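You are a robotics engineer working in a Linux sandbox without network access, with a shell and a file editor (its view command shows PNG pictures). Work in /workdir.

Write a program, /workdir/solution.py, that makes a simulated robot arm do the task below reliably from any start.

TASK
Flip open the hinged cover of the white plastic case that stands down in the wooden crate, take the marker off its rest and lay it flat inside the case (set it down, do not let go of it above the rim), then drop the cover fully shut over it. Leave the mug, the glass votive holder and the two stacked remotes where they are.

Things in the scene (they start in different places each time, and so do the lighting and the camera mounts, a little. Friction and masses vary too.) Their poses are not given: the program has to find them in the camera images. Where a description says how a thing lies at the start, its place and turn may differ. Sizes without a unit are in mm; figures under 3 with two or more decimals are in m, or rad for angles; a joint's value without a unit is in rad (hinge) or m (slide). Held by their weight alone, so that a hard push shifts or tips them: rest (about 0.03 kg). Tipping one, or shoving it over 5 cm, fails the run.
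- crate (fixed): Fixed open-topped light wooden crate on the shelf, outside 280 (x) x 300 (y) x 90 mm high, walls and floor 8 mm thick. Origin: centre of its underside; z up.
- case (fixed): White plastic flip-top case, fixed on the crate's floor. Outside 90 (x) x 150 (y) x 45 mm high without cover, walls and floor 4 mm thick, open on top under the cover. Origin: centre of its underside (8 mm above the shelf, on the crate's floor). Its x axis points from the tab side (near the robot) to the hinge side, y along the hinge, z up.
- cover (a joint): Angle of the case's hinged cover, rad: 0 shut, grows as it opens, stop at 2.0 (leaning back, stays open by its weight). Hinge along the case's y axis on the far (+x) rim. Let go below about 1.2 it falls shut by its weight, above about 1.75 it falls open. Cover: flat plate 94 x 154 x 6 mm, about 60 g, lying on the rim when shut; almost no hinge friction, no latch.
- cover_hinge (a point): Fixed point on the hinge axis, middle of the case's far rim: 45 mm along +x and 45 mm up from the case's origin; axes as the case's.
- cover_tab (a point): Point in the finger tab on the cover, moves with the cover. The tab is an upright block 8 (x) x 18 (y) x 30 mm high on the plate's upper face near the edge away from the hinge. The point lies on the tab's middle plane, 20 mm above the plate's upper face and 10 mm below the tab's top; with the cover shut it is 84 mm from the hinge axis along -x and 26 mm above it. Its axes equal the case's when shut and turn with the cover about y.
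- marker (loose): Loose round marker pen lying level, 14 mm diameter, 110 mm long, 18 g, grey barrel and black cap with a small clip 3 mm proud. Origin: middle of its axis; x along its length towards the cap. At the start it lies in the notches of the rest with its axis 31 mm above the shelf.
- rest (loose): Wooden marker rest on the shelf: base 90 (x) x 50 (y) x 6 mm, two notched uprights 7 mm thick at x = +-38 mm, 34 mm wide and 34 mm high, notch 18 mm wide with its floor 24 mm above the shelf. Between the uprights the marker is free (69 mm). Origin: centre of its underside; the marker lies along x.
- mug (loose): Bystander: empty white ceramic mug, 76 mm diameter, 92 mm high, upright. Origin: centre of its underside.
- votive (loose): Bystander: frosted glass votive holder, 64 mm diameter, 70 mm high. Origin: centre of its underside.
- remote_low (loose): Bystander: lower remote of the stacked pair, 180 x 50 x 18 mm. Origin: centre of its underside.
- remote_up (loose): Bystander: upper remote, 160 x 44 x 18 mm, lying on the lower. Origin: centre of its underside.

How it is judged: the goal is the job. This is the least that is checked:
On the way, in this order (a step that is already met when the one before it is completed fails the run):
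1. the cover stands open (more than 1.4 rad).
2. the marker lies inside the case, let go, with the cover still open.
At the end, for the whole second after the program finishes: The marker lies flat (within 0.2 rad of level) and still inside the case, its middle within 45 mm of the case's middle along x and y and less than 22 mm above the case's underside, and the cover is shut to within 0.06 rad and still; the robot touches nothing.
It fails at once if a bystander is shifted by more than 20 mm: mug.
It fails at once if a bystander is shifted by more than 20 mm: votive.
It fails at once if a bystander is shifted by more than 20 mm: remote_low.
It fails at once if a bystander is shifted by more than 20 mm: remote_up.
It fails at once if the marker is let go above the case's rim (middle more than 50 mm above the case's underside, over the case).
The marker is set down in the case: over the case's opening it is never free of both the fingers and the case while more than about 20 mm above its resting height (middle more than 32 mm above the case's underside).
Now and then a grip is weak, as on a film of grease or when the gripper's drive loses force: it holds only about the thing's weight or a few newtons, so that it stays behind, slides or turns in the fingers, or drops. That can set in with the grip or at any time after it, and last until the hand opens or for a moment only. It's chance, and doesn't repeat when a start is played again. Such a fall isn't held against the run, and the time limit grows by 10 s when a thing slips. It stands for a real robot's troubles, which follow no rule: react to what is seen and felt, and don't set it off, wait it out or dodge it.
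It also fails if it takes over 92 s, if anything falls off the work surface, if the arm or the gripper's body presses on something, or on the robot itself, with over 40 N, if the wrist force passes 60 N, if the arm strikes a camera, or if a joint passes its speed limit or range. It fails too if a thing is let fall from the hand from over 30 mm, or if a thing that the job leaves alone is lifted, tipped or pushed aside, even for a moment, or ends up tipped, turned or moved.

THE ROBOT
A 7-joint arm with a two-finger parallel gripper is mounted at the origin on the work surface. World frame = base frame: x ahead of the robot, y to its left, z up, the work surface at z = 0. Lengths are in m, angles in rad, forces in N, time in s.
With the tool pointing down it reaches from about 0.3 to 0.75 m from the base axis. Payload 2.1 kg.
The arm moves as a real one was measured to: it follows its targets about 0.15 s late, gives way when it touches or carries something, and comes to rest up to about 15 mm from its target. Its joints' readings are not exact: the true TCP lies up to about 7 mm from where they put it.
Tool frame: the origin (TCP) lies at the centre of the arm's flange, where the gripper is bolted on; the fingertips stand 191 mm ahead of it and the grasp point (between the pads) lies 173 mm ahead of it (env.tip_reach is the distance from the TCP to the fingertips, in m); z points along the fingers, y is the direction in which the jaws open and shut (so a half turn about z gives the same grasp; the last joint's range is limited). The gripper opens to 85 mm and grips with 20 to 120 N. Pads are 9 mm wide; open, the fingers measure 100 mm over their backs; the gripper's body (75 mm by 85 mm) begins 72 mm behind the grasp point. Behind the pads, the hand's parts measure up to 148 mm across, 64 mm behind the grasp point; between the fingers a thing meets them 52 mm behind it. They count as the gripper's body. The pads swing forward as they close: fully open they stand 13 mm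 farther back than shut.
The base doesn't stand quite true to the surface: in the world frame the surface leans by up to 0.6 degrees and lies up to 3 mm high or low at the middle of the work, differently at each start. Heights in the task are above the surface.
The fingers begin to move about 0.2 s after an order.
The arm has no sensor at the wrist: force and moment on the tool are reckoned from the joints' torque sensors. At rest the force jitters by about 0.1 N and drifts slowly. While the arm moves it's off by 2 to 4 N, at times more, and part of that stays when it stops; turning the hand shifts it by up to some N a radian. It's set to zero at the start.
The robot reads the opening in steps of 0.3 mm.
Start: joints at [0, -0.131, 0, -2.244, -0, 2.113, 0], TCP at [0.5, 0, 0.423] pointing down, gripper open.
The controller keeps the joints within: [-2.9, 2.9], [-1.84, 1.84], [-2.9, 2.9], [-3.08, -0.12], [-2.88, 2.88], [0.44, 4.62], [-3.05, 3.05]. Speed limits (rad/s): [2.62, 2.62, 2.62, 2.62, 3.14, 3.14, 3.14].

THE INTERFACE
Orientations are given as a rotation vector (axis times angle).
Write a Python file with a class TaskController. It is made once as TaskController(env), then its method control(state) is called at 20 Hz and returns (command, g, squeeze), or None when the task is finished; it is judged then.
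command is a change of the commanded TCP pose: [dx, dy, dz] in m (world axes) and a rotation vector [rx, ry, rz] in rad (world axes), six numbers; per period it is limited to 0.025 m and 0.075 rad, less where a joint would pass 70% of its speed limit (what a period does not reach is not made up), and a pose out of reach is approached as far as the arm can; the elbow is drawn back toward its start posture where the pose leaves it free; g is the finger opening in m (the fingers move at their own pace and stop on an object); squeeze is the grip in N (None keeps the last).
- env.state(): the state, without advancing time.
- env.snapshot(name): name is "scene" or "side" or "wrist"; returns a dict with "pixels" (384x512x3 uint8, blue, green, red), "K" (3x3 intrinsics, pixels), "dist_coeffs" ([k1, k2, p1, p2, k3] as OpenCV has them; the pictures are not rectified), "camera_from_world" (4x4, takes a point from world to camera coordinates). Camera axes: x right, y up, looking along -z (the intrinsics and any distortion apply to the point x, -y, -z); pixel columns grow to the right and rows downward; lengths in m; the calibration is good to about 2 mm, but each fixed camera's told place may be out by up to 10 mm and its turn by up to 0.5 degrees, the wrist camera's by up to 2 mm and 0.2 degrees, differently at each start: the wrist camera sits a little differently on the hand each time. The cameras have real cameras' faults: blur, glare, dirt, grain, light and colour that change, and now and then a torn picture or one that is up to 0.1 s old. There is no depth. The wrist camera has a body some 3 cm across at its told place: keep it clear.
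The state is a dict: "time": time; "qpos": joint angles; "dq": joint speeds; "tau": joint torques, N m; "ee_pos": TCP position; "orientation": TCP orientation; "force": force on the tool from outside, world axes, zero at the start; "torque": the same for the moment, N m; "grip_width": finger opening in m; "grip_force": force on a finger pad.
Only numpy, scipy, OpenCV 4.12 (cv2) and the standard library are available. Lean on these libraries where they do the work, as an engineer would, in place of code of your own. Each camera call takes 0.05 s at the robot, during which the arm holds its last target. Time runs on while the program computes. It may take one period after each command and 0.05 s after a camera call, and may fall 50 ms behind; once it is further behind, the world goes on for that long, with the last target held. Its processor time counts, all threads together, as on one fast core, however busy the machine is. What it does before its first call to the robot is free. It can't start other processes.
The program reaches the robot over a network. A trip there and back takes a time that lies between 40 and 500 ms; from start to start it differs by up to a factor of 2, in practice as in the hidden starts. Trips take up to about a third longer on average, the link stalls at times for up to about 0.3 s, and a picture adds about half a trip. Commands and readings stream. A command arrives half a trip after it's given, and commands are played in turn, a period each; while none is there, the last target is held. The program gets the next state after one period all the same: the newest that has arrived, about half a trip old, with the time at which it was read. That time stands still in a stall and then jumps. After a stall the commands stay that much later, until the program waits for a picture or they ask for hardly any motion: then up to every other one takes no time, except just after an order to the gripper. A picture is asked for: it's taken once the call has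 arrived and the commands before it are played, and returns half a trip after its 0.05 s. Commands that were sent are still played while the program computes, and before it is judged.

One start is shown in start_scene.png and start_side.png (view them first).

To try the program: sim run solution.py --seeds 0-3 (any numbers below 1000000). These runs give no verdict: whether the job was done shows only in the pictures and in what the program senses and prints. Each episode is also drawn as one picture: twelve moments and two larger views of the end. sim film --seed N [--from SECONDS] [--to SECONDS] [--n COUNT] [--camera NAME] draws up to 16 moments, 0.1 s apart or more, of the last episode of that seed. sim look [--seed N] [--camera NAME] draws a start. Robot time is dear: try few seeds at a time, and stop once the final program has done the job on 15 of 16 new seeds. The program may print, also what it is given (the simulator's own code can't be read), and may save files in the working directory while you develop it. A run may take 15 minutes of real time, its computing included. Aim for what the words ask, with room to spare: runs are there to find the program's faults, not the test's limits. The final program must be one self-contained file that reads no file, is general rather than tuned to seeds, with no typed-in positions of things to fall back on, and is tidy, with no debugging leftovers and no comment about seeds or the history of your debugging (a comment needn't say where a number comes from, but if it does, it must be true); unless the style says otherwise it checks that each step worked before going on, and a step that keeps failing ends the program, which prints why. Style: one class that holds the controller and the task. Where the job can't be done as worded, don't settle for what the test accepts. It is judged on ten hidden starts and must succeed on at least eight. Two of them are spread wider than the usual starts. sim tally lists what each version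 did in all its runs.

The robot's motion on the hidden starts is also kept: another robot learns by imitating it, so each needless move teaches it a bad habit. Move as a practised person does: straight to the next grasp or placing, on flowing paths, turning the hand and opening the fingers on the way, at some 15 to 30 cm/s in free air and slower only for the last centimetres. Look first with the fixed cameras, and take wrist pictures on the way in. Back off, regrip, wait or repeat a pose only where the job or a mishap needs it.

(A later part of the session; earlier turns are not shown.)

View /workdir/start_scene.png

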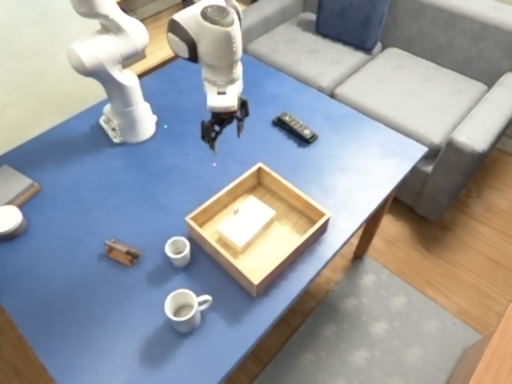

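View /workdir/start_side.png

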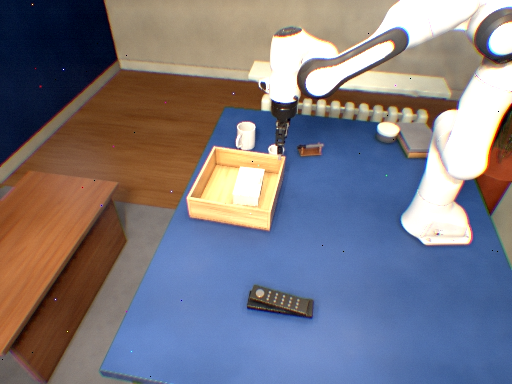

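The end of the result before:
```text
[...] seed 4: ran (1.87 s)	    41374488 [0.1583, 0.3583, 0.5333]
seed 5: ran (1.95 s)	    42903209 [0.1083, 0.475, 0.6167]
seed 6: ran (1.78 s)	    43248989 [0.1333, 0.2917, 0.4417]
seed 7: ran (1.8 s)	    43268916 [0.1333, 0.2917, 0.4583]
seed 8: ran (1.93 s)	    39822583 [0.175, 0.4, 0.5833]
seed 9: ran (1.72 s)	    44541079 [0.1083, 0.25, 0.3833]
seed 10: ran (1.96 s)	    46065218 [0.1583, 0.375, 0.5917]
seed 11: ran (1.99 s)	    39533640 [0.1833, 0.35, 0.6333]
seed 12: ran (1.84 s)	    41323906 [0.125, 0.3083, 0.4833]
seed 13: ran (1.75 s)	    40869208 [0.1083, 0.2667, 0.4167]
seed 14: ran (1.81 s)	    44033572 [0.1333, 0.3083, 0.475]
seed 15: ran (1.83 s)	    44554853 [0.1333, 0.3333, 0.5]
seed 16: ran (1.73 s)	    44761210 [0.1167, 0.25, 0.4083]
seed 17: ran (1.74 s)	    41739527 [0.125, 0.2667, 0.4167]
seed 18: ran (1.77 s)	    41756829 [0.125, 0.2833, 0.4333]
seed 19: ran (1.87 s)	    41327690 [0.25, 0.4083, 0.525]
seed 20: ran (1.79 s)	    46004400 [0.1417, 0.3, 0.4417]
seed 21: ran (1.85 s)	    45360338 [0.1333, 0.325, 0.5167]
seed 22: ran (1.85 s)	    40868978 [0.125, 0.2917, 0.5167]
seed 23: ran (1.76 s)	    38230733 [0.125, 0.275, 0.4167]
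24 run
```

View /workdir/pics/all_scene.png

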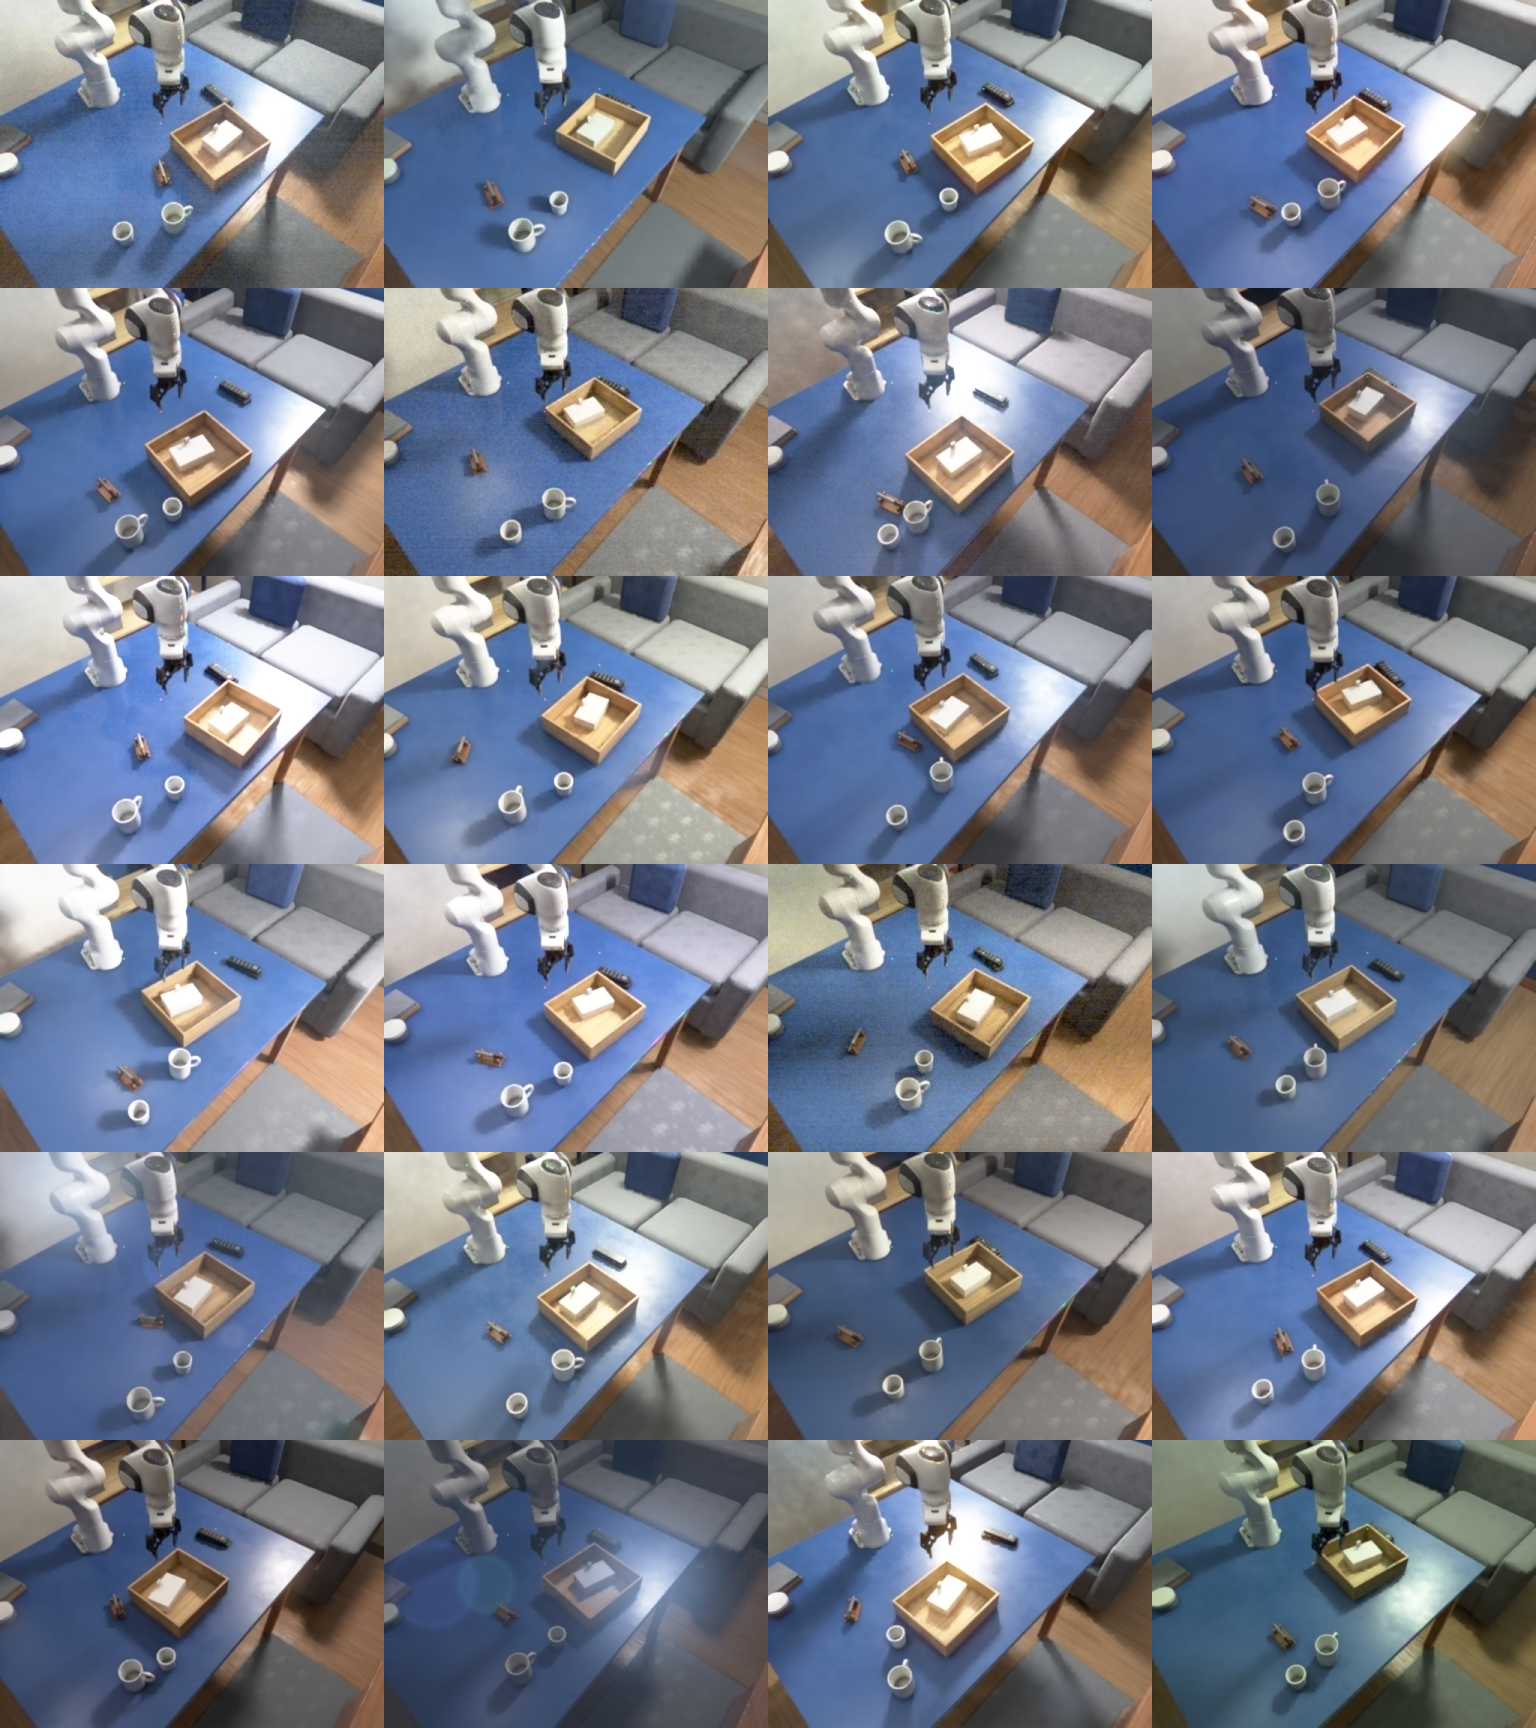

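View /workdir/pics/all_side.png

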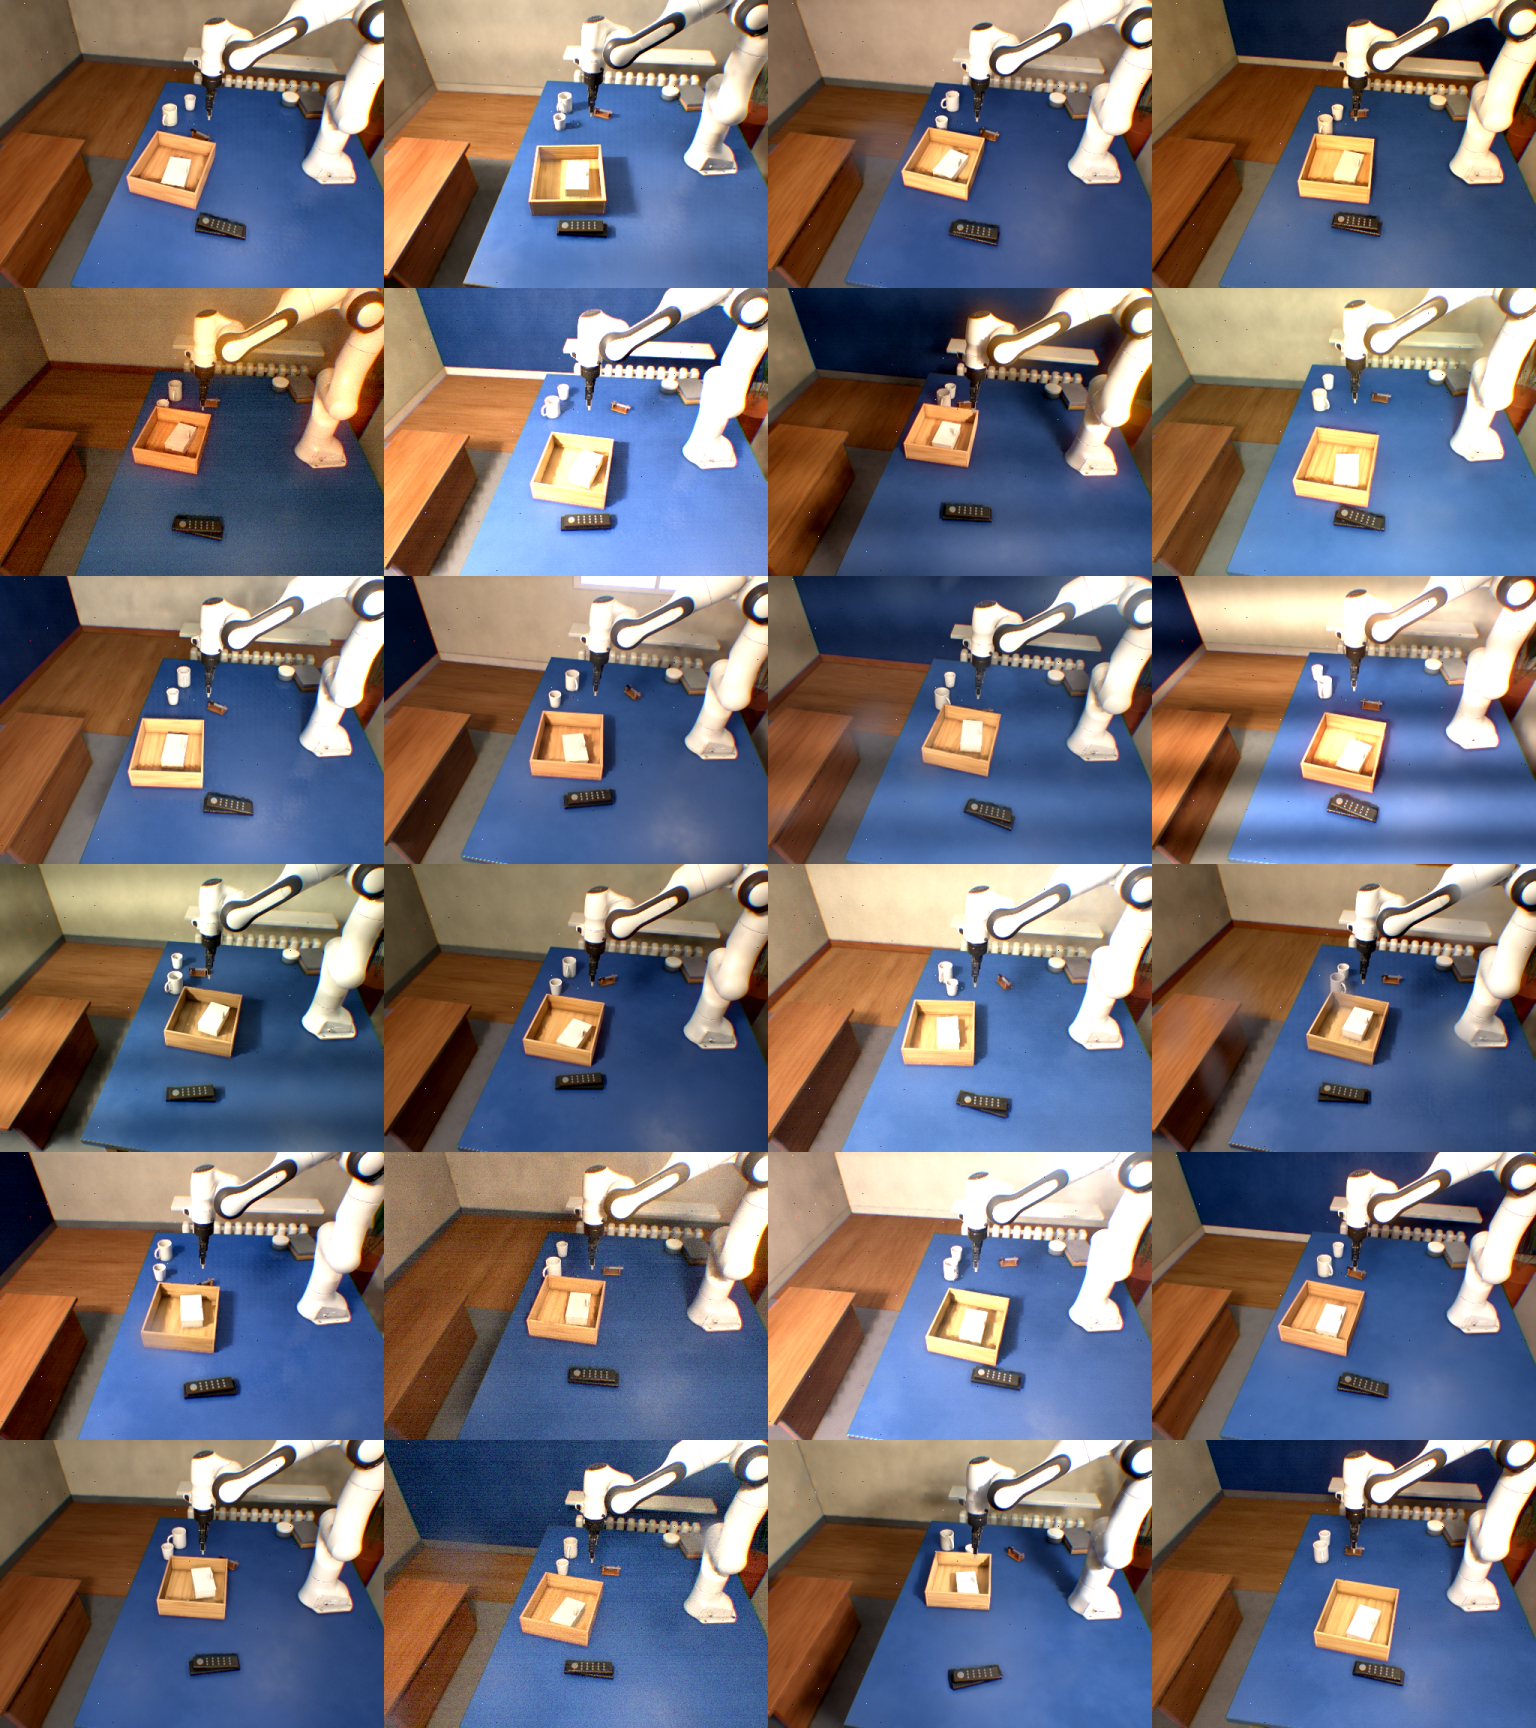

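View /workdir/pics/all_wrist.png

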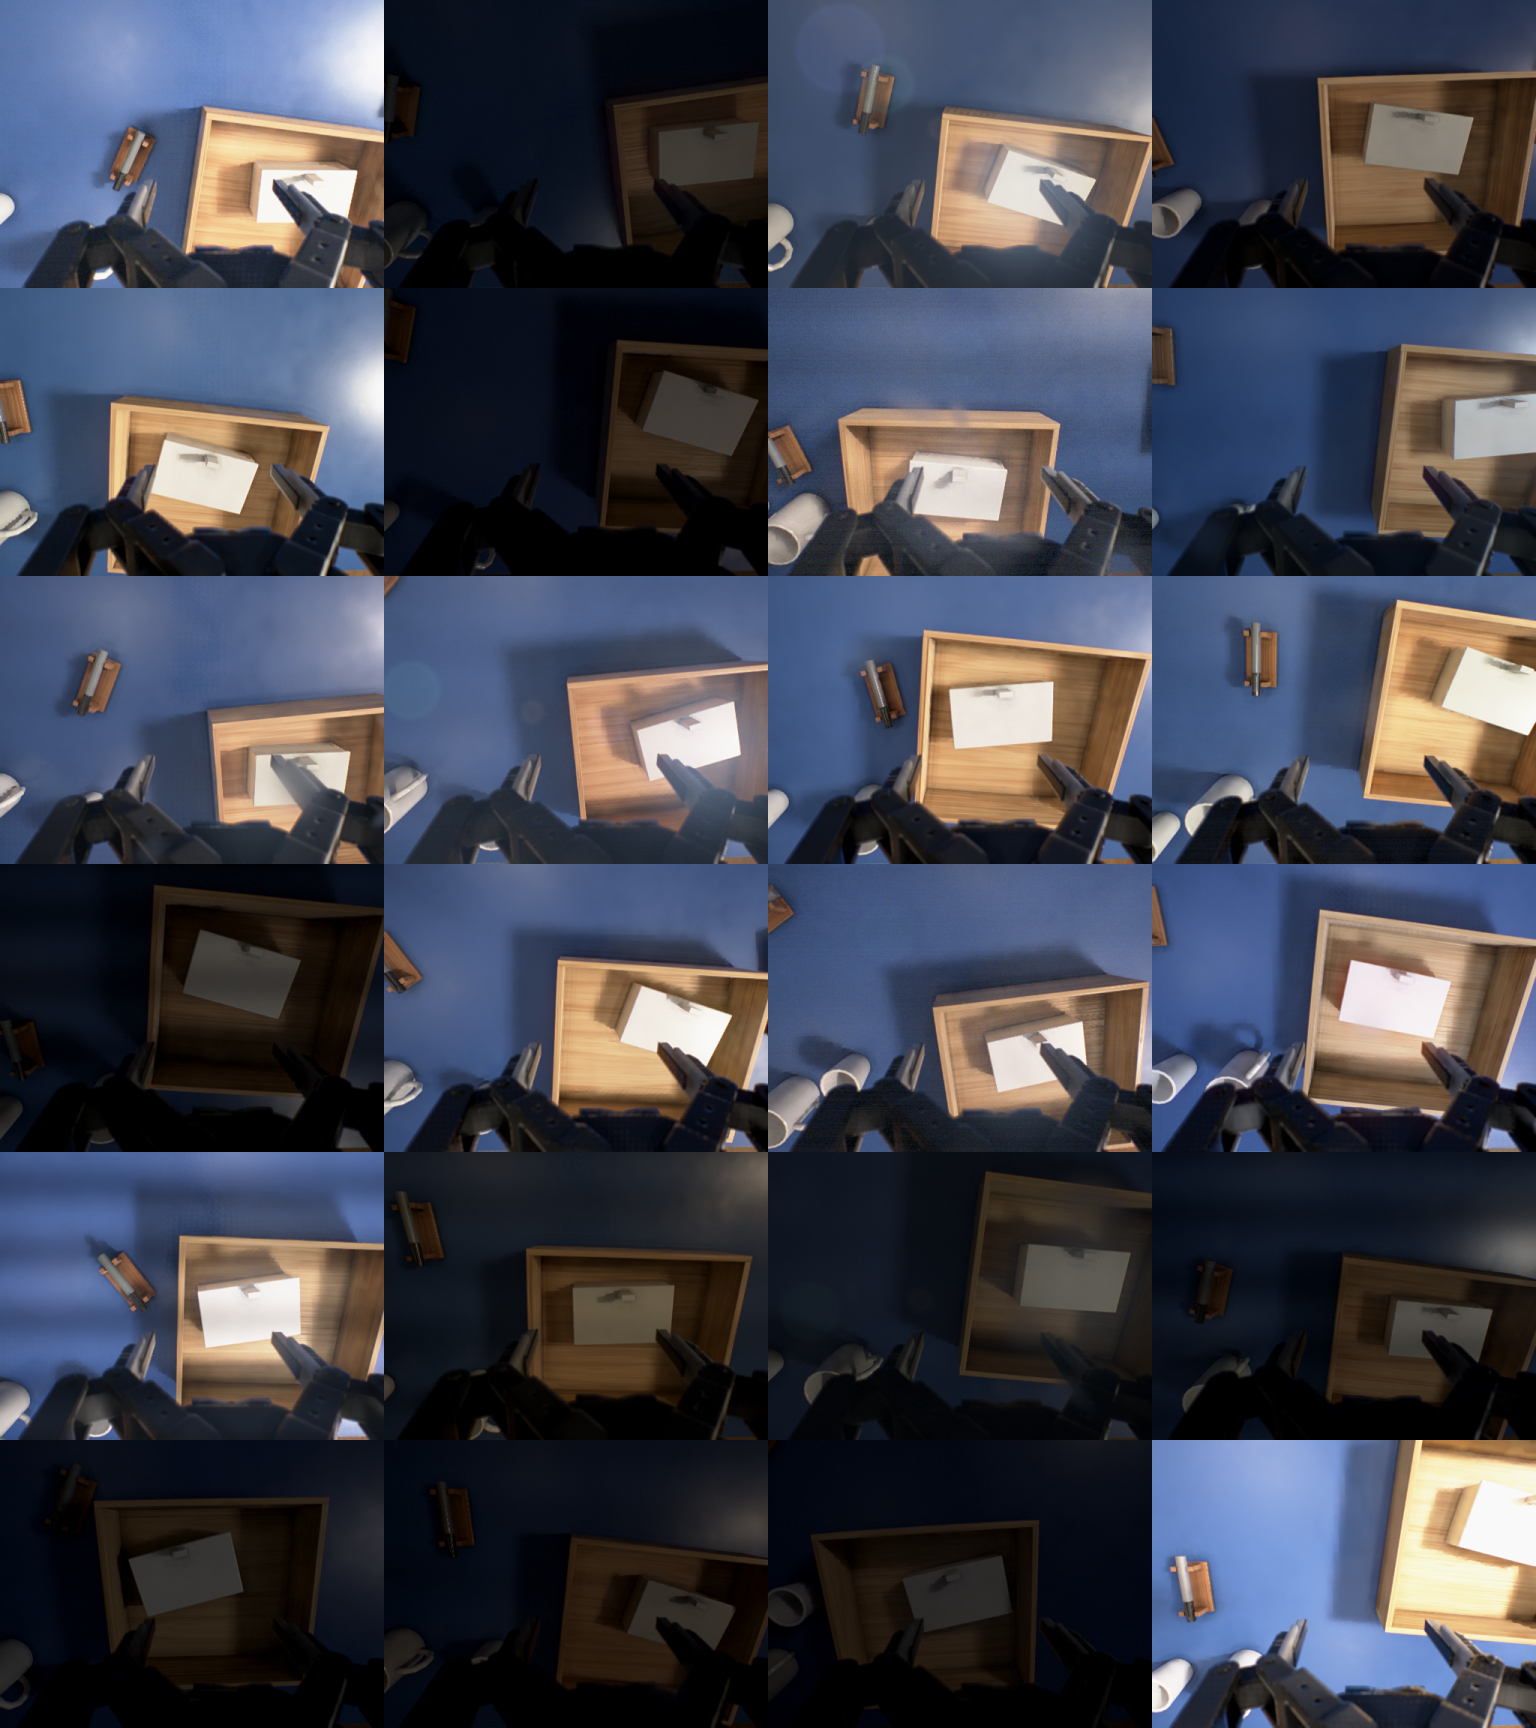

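```bash
cd /workdir; cat > dev/a3.py <<'E'
import pickle,numpy as np,cv2
ims=[]
for s in (1,5,12,20,21,22):
    d=pickle.load(open(f'data/start_{s}.pkl','rb'));p=d['wrist']['pixels']
    print(s,np.percentile(p,[10,50,90,99]),np.linalg.inv(d['wrist']['camera_from_world'])[:3,3],d['wrist']['K'].ravel()[[0,2,5]])
    ims.append((255*np.clip(p/np.percentile(p,99.5),0,1)**.6).astype(np.uint8))
cv2.imwrite('pics/a.png',np.vstack([np.hstack(ims[:3]),np.hstack(ims[3:6])]))
E
python3 dev/a3.py
```

View /workdir/pics/a.png

```text
1 [ 0. 14. 34. 61.] [ 0.42566251 -0.01705393  0.40119024] [314.776 253.988 188.924]
5 [ 0. 10. 38. 65.] [ 0.42566318 -0.01705526  0.40119396] [314.776 253.988 188.924]
12 [ 0. 11. 41. 67.] [ 0.42566098 -0.01705293  0.4011954 ] [314.776 253.988 188.924]
20 [ 0. 11. 39. 54.] [ 0.42565841 -0.01705343  0.40119536] [314.776 253.988 188.924]
21 [ 0. 12. 38. 54.] [ 0.42566448 -0.01705757  0.40119162] [314.776 253.988 188.924]
22 [ 0.  9. 28. 43.] [ 0.42566408 -0.01705552  0.40119279] [314.776 253.988 188.924]
```

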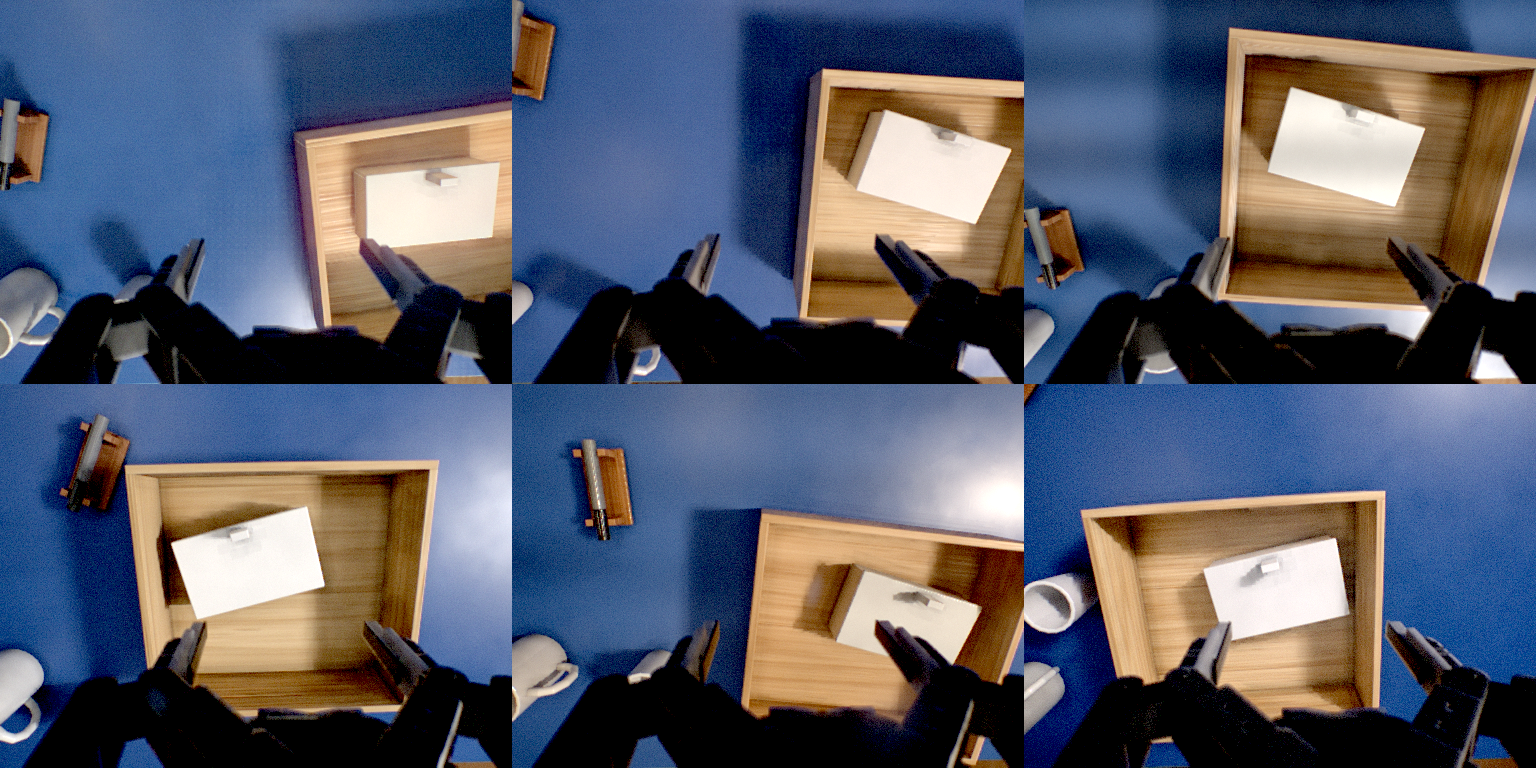

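```bash
cd /workdir; cat > dev/vis.py <<'E'
from types import SimpleNamespace
import cv2, numpy as np
from scipy.optimize import least_squares
from scipy.spatial.transform import Rotation
from scipy.ndimage import map_coordinates, gaussian_filter1d
CRATE=np.array([0.140,0.150]); CRATE_TOP=0.090
COVER=np.array([0.047,0.077]); COVER_TOP=0.059
def turn(yaw):
    c,s=np.cos(yaw),np.sin(yaw); return np.array([[c,-s,0],[s,c,0],[0,0,1]])
def place(pose,pts): return np.asarray(pts,float)@turn(pose[3]).T+pose[:3]
def block(hx,hy,z0,z1): return np.array([[x,y,z] for x in(-hx,hx) for y in(-hy,hy) for z in(z0,z1)])
def develop(shot):
    K=np.asarray(shot['K'],float); px=shot['pixels']
    img=cv2.undistort(px.astype(np.float32),K,np.asarray(shot['dist_coeffs'],float))
    img/=max(np.percentile(px[::4,::4],99),8)
    T=np.asarray(shot['camera_from_world'])
    valid=np.zeros(px.shape[:2],np.uint8); valid[5:-5,5:-5]=1
    return SimpleNamespace(img=img,valid=valid,P=K@np.diag([1.,-1,-1])@T[:3],eye=np.linalg.inv(T)[:3,3])
def project(v,pts):
    h=pts@v.P[:,:3].T+v.P[:,3]; return h[...,:2]/h[...,2:]
def hide(mask,v,pts):
    cv2.fillConvexPoly(mask,cv2.convexHull(np.round(project(v,pts)).astype(np.int32)),0)
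def scan(layers,centre,reach,size,step,yaws,score):
    n=int(reach/step); m=int(size/step)+1; N=2*(n+m); best=(-np.inf,None)
    stacks=[(v,np.dstack([f*mask[...,None] if f.ndim==3 else f*mask,mask]).astype(np.float32)) for v,f,mask in layers]
    for yaw in yaws:
        R=turn(yaw); o=centre-R@[(n+m-.5)*step,(n+m-.5)*step,0]
        plane=np.vstack([np.c_[R[:,:2]*step,o],[0,0,1]]); total=0
        for v,st in stacks:
            I=cv2.integral(cv2.warpPerspective(st,v.P@plane,(N,N),flags=cv2.INTER_LINEAR|cv2.WARP_INVERSE_MAP),sdepth=cv2.CV_32F)
            def box(x0,x1,y0,y1):
                a,b,c,d=(m+round(e/step) for e in(x0,x1,y0,y1)); k=2*n+1
                s=I[d:d+k,b:b+k]-I[c:c+k,b:b+k]-I[d:d+k,a:a+k]+I[c:c+k,a:a+k]
                return s[...,:-1]/(s[...,-1:]+1e-2),s[...,-1]/((b-a)*(d-c))
            total=total+score(box)
        j,i=np.unravel_index(np.argmax(total),total.shape)
        if total[j,i]>best[0]: best=(total[j,i],np.r_[centre+R@[(i-n)*step,(j-n)*step,0],yaw])
    return best[0]/len(layers),best[1]
def outline(hx,hy,band,cap=1.):
    def score(box):
        t=0
        for inner,outer in (((hx-band,hx,-hy,hy),(hx,hx+band,-hy,hy)),((-hx,band-hx,-hy,hy),(-hx-band,-hx,-hy,hy)),
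                            ((-hx,hx,hy-band,hy),(-hx,hx,hy,hy+band)),((-hx,hx,-hy,band-hy),(-hx,hx,-hy-band,-hy))):
            (a,wa),(b,wb)=box(*inner),box(*outer)
            t=t+np.tanh((a-b)[...,0]/cap)*np.minimum(1,2*np.minimum(wa,wb))
        return t/4
    return score
def warmth(v):
    img=cv2.GaussianBlur(v.img,(0,0),1); c=np.log((img[...,2]+.05)/(img[...,0]+.05))
    g=np.mgrid[.25:.75:.02,-.45:.45:.02,0:1].reshape(3,-1).T
    u=project(v,g); s=map_coordinates(c,u.T[::-1],order=0,cval=np.nan)
    lo,hi=np.nanpercentile(s,[35,93])
    return np.clip((c-lo)/(hi-lo),0,1)
def white(v):
    return np.minimum(v.img[...,0],v.img[...,2])
def survey(views):
    W=[warmth(v) for v in views]
    s1,crate=scan([(v,w,v.valid) for v,w in zip(views,W)],np.array([.55,0,CRATE_TOP]),.4,.18,.01,np.arange(-.75,.8,.125),outline(*CRATE,.03))
    s1,crate=scan([(v,w,v.valid) for v,w in zip(views,W)],crate[:3],.03,.17,.004,crate[3]+np.arange(-.12,.13,.03),outline(*CRATE,.012))
    L=[]
    for v in views:
        out=np.ones_like(v.valid); hide(out,v,place(crate,block(*CRATE,0,0)))
        f=white(v); lo,hi=np.percentile(f[out==0],[30,97]); L.append((v,np.clip((f-lo)/(hi-lo),0,1),1-out))
    s2,case=scan(L,np.r_[crate[:2],COVER_TOP],.09,.1,.004,np.arange(-1,1.01,.08),outline(*COVER,.016))
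    L=[]
    for v,w in zip(views,W):
        mask=v.valid.copy(); hide(mask,v,place(crate,block(*(CRATE+.012),-CRATE_TOP,.005))); L.append((v,w,mask))
    def blob(box):
        a,wa=box(-.045,.045,-.025,.025)
        ring=[box(*r)[0] for r in((.055,.08,-.05,.05),(-.08,-.055,-.05,.05),(-.06,.06,.035,.06),(-.06,.06,-.06,-.035))]
        return np.maximum(0,a-.5*np.mean(ring,0)-.5*np.max(ring,0))[...,0]*wa
    s3,rest=scan(L,np.array([.5,0,.012]),.5,.085,.01,np.arange(-1.5,1.6,.52),blob)
    s3,rest=scan(L[:1],rest[:3],.03,.085,.003,np.arange(-1.57,1.57,.1),blob)
    return (s1,s2,s3),crate,case,rest
E
cat > dev/t1.py <<'E'
import sys,pickle,time; sys.path.insert(0,'dev')
from vis import *
np.set_printoptions(precision=3,suppress=True,linewidth=170); cv2.setNumThreads(1)
ims=[]
for s in range(24):
    d=pickle.load(open(f'data/start_{s}.pkl','rb')); t=time.time()
    V=[develop(d[n]) for n in('scene','side')]
    sc,crate,case,rest=survey(V); t=time.time()-t
    print(s,round(t,2),np.array(sc),crate[[0,1,3]],case[[0,1,3]],rest[[0,1,3]],(turn(-crate[3])@(case-crate)[:3])[:2],(turn(-crate[3])@(rest-crate)[:3])[:2])
    v=develop(d['wrist']); im=(255*np.clip(v.img,0,1)**.7).astype(np.uint8)
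    for p,h in((crate,CRATE),(case,COVER),(rest,(.045,.025))):
        cv2.polylines(im,[np.round(project(v,place(p,block(*h,0,0)[[0,2,6,4]]))).astype(np.int32)],True,(0,255,0),1)
    ims.append(cv2.resize(im,None,fx=.75,fy=.75,interpolation=cv2.INTER_AREA))
cv2.imwrite('pics/a.png',np.vstack([np.hstack(ims[i:i+4]) for i in range(0,24,4)]))
E
python3 dev/t1.py
```

View /workdir/pics/a.png

```text
0 0.29 [0.192 0.542 0.717] [ 0.608  0.144 -0.095] [ 0.598  0.184 -0.04 ] [ 0.53  -0.101 -0.47 ] [-0.014  0.039] [-0.054 -0.251]
1 0.28 [0.254 0.476 0.688] [0.569 0.218 0.125] [0.539 0.198 0.12 ] [ 0.464 -0.298 -0.27 ] [-0.032 -0.016] [-0.168 -0.499]
2 0.28 [0.184 0.442 0.646] [ 0.621  0.112 -0.065] [ 0.602  0.134 -0.28 ] [ 0.447 -0.144 -0.27 ] [-0.02   0.021] [-0.157 -0.266]
3 0.29 [0.232 0.488 0.55 ] [0.552 0.1   0.03 ] [ 0.516  0.104 -0.12 ] [ 0.529 -0.355  0.33 ] [-0.036  0.005] [-0.037 -0.454]
4 0.29 [0.216 0.455 0.7  ] [ 0.612  0.016 -0.095] [ 0.588  0.019 -0.28 ] [ 0.47  -0.315  0.03 ] [-0.024  0.   ] [-0.111 -0.343]
5 0.3 [0.237 0.424 0.595] [ 0.533  0.192 -0.065] [ 0.496  0.177 -0.28 ] [ 0.366 -0.301 -0.37 ] [-0.036 -0.017] [-0.135 -0.502]
6 0.26 [0.207 0.574 0.574] [ 0.64  -0.036 -0.03 ] [ 0.615 -0.013 -0.12 ] [ 0.562 -0.317  0.33 ] [-0.026  0.022] [-0.069 -0.283]
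7 0.21 [0.26  0.526 0.705] [ 0.545  0.202 -0.065] [0.511 0.245 0.04 ] [ 0.384 -0.304 -0.17 ] [-0.036  0.04 ] [-0.128 -0.515]
8 0.28 [0.254 0.396 0.649] [0.637 0.158 0.065] [0.617 0.161 0.04 ] [ 0.473 -0.167 -0.47 ] [-0.02   0.004] [-0.184 -0.314]
9 0.29 [0.252 0.468 0.661] [0.584 0.165 0.095] [0.557 0.187 0.28 ] [ 0.309 -0.306 -0.87 ] [-0.025  0.024] [-0.318 -0.444]
10 0.21 [0.276 0.487 0.668] [ 0.541  0.092 -0.095] [0.51  0.075 0.04 ] [ 0.48  -0.128  0.23 ] [-0.03 -0.02] [-0.04  -0.225]
11 0.23 [0.204 0.44  0.712] [ 0.516  0.18  -0.125] [ 0.482  0.219 -0.28 ] [ 0.416 -0.156 -0.07 ] [-0.039  0.034] [-0.058 -0.345]
12 0.29 [0.264 0.418 0.649] [ 0.505  0.076 -0.095] [ 0.477  0.063 -0.28 ] [ 0.602 -0.312  0.03 ] [-0.027 -0.015] [ 0.133 -0.377]
13 0.28 [0.212 0.516 0.674] [ 0.583  0.099 -0.065] [ 0.549  0.146 -0.36 ] [ 0.445 -0.318  0.53 ] [-0.037  0.045] [-0.111 -0.425]
14 0.23 [0.267 0.451 0.665] [0.632 0.117 0.125] [0.606 0.124 0.2  ] [ 0.373 -0.307 -0.97 ] [-0.025  0.01 ] [-0.31  -0.388]
15 0.24 [0.229 0.418 0.687] [ 0.529  0.103 -0.125] [ 0.504  0.08  -0.2  ] [ 0.375 -0.323  0.03 ] [-0.022 -0.026] [-0.1   -0.443]
16 0.25 [0.218 0.424 0.52 ] [ 0.576  0.118 -0.03 ] [0.551 0.091 0.12 ] [ 0.508 -0.111  0.63 ] [-0.024 -0.028] [-0.062 -0.231]
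17 0.28 [0.22  0.497 0.736] [ 0.594  0.06  -0.03 ] [0.55  0.062 0.04 ] [ 0.422 -0.262  0.13 ] [-0.044  0.001] [-0.162 -0.327]
18 0.27 [0.247 0.412 0.7  ] [ 0.502  0.167 -0.125] [ 0.495  0.172 -0.12 ] [ 0.364 -0.357  0.23 ] [-0.008  0.004] [-0.072 -0.537]
19 0.29 [0.213 0.408 0.706] [ 0.615  0.119 -0.125] [ 0.591  0.15  -0.12 ] [ 0.504 -0.23  -0.37 ] [-0.028  0.028] [-0.067 -0.36 ]
20 0.34 [0.26  0.507 0.6  ] [0.546 0.006 0.03 ] [ 0.511 -0.017  0.28 ] [ 0.392 -0.195 -0.37 ] [-0.036 -0.022] [-0.16  -0.197]
21 0.31 [0.247 0.525 0.837] [ 0.59   0.122 -0.125] [ 0.572  0.167 -0.36 ] [ 0.409 -0.202  0.03 ] [-0.023  0.042] [-0.139 -0.344]
22 0.31 [0.266 0.528 0.625] [ 0.57  -0.054  0.03 ] [ 0.532 -0.009  0.2  ] [ 0.299 -0.31  -0.87 ] [-0.036  0.047] [-0.279 -0.247]
23 0.29 [0.237 0.528 0.695] [ 0.455  0.205 -0.095] [ 0.431  0.247 -0.2  ] [ 0.52 -0.26  0.03] [-0.028  0.039] [ 0.109 -0.457]
```

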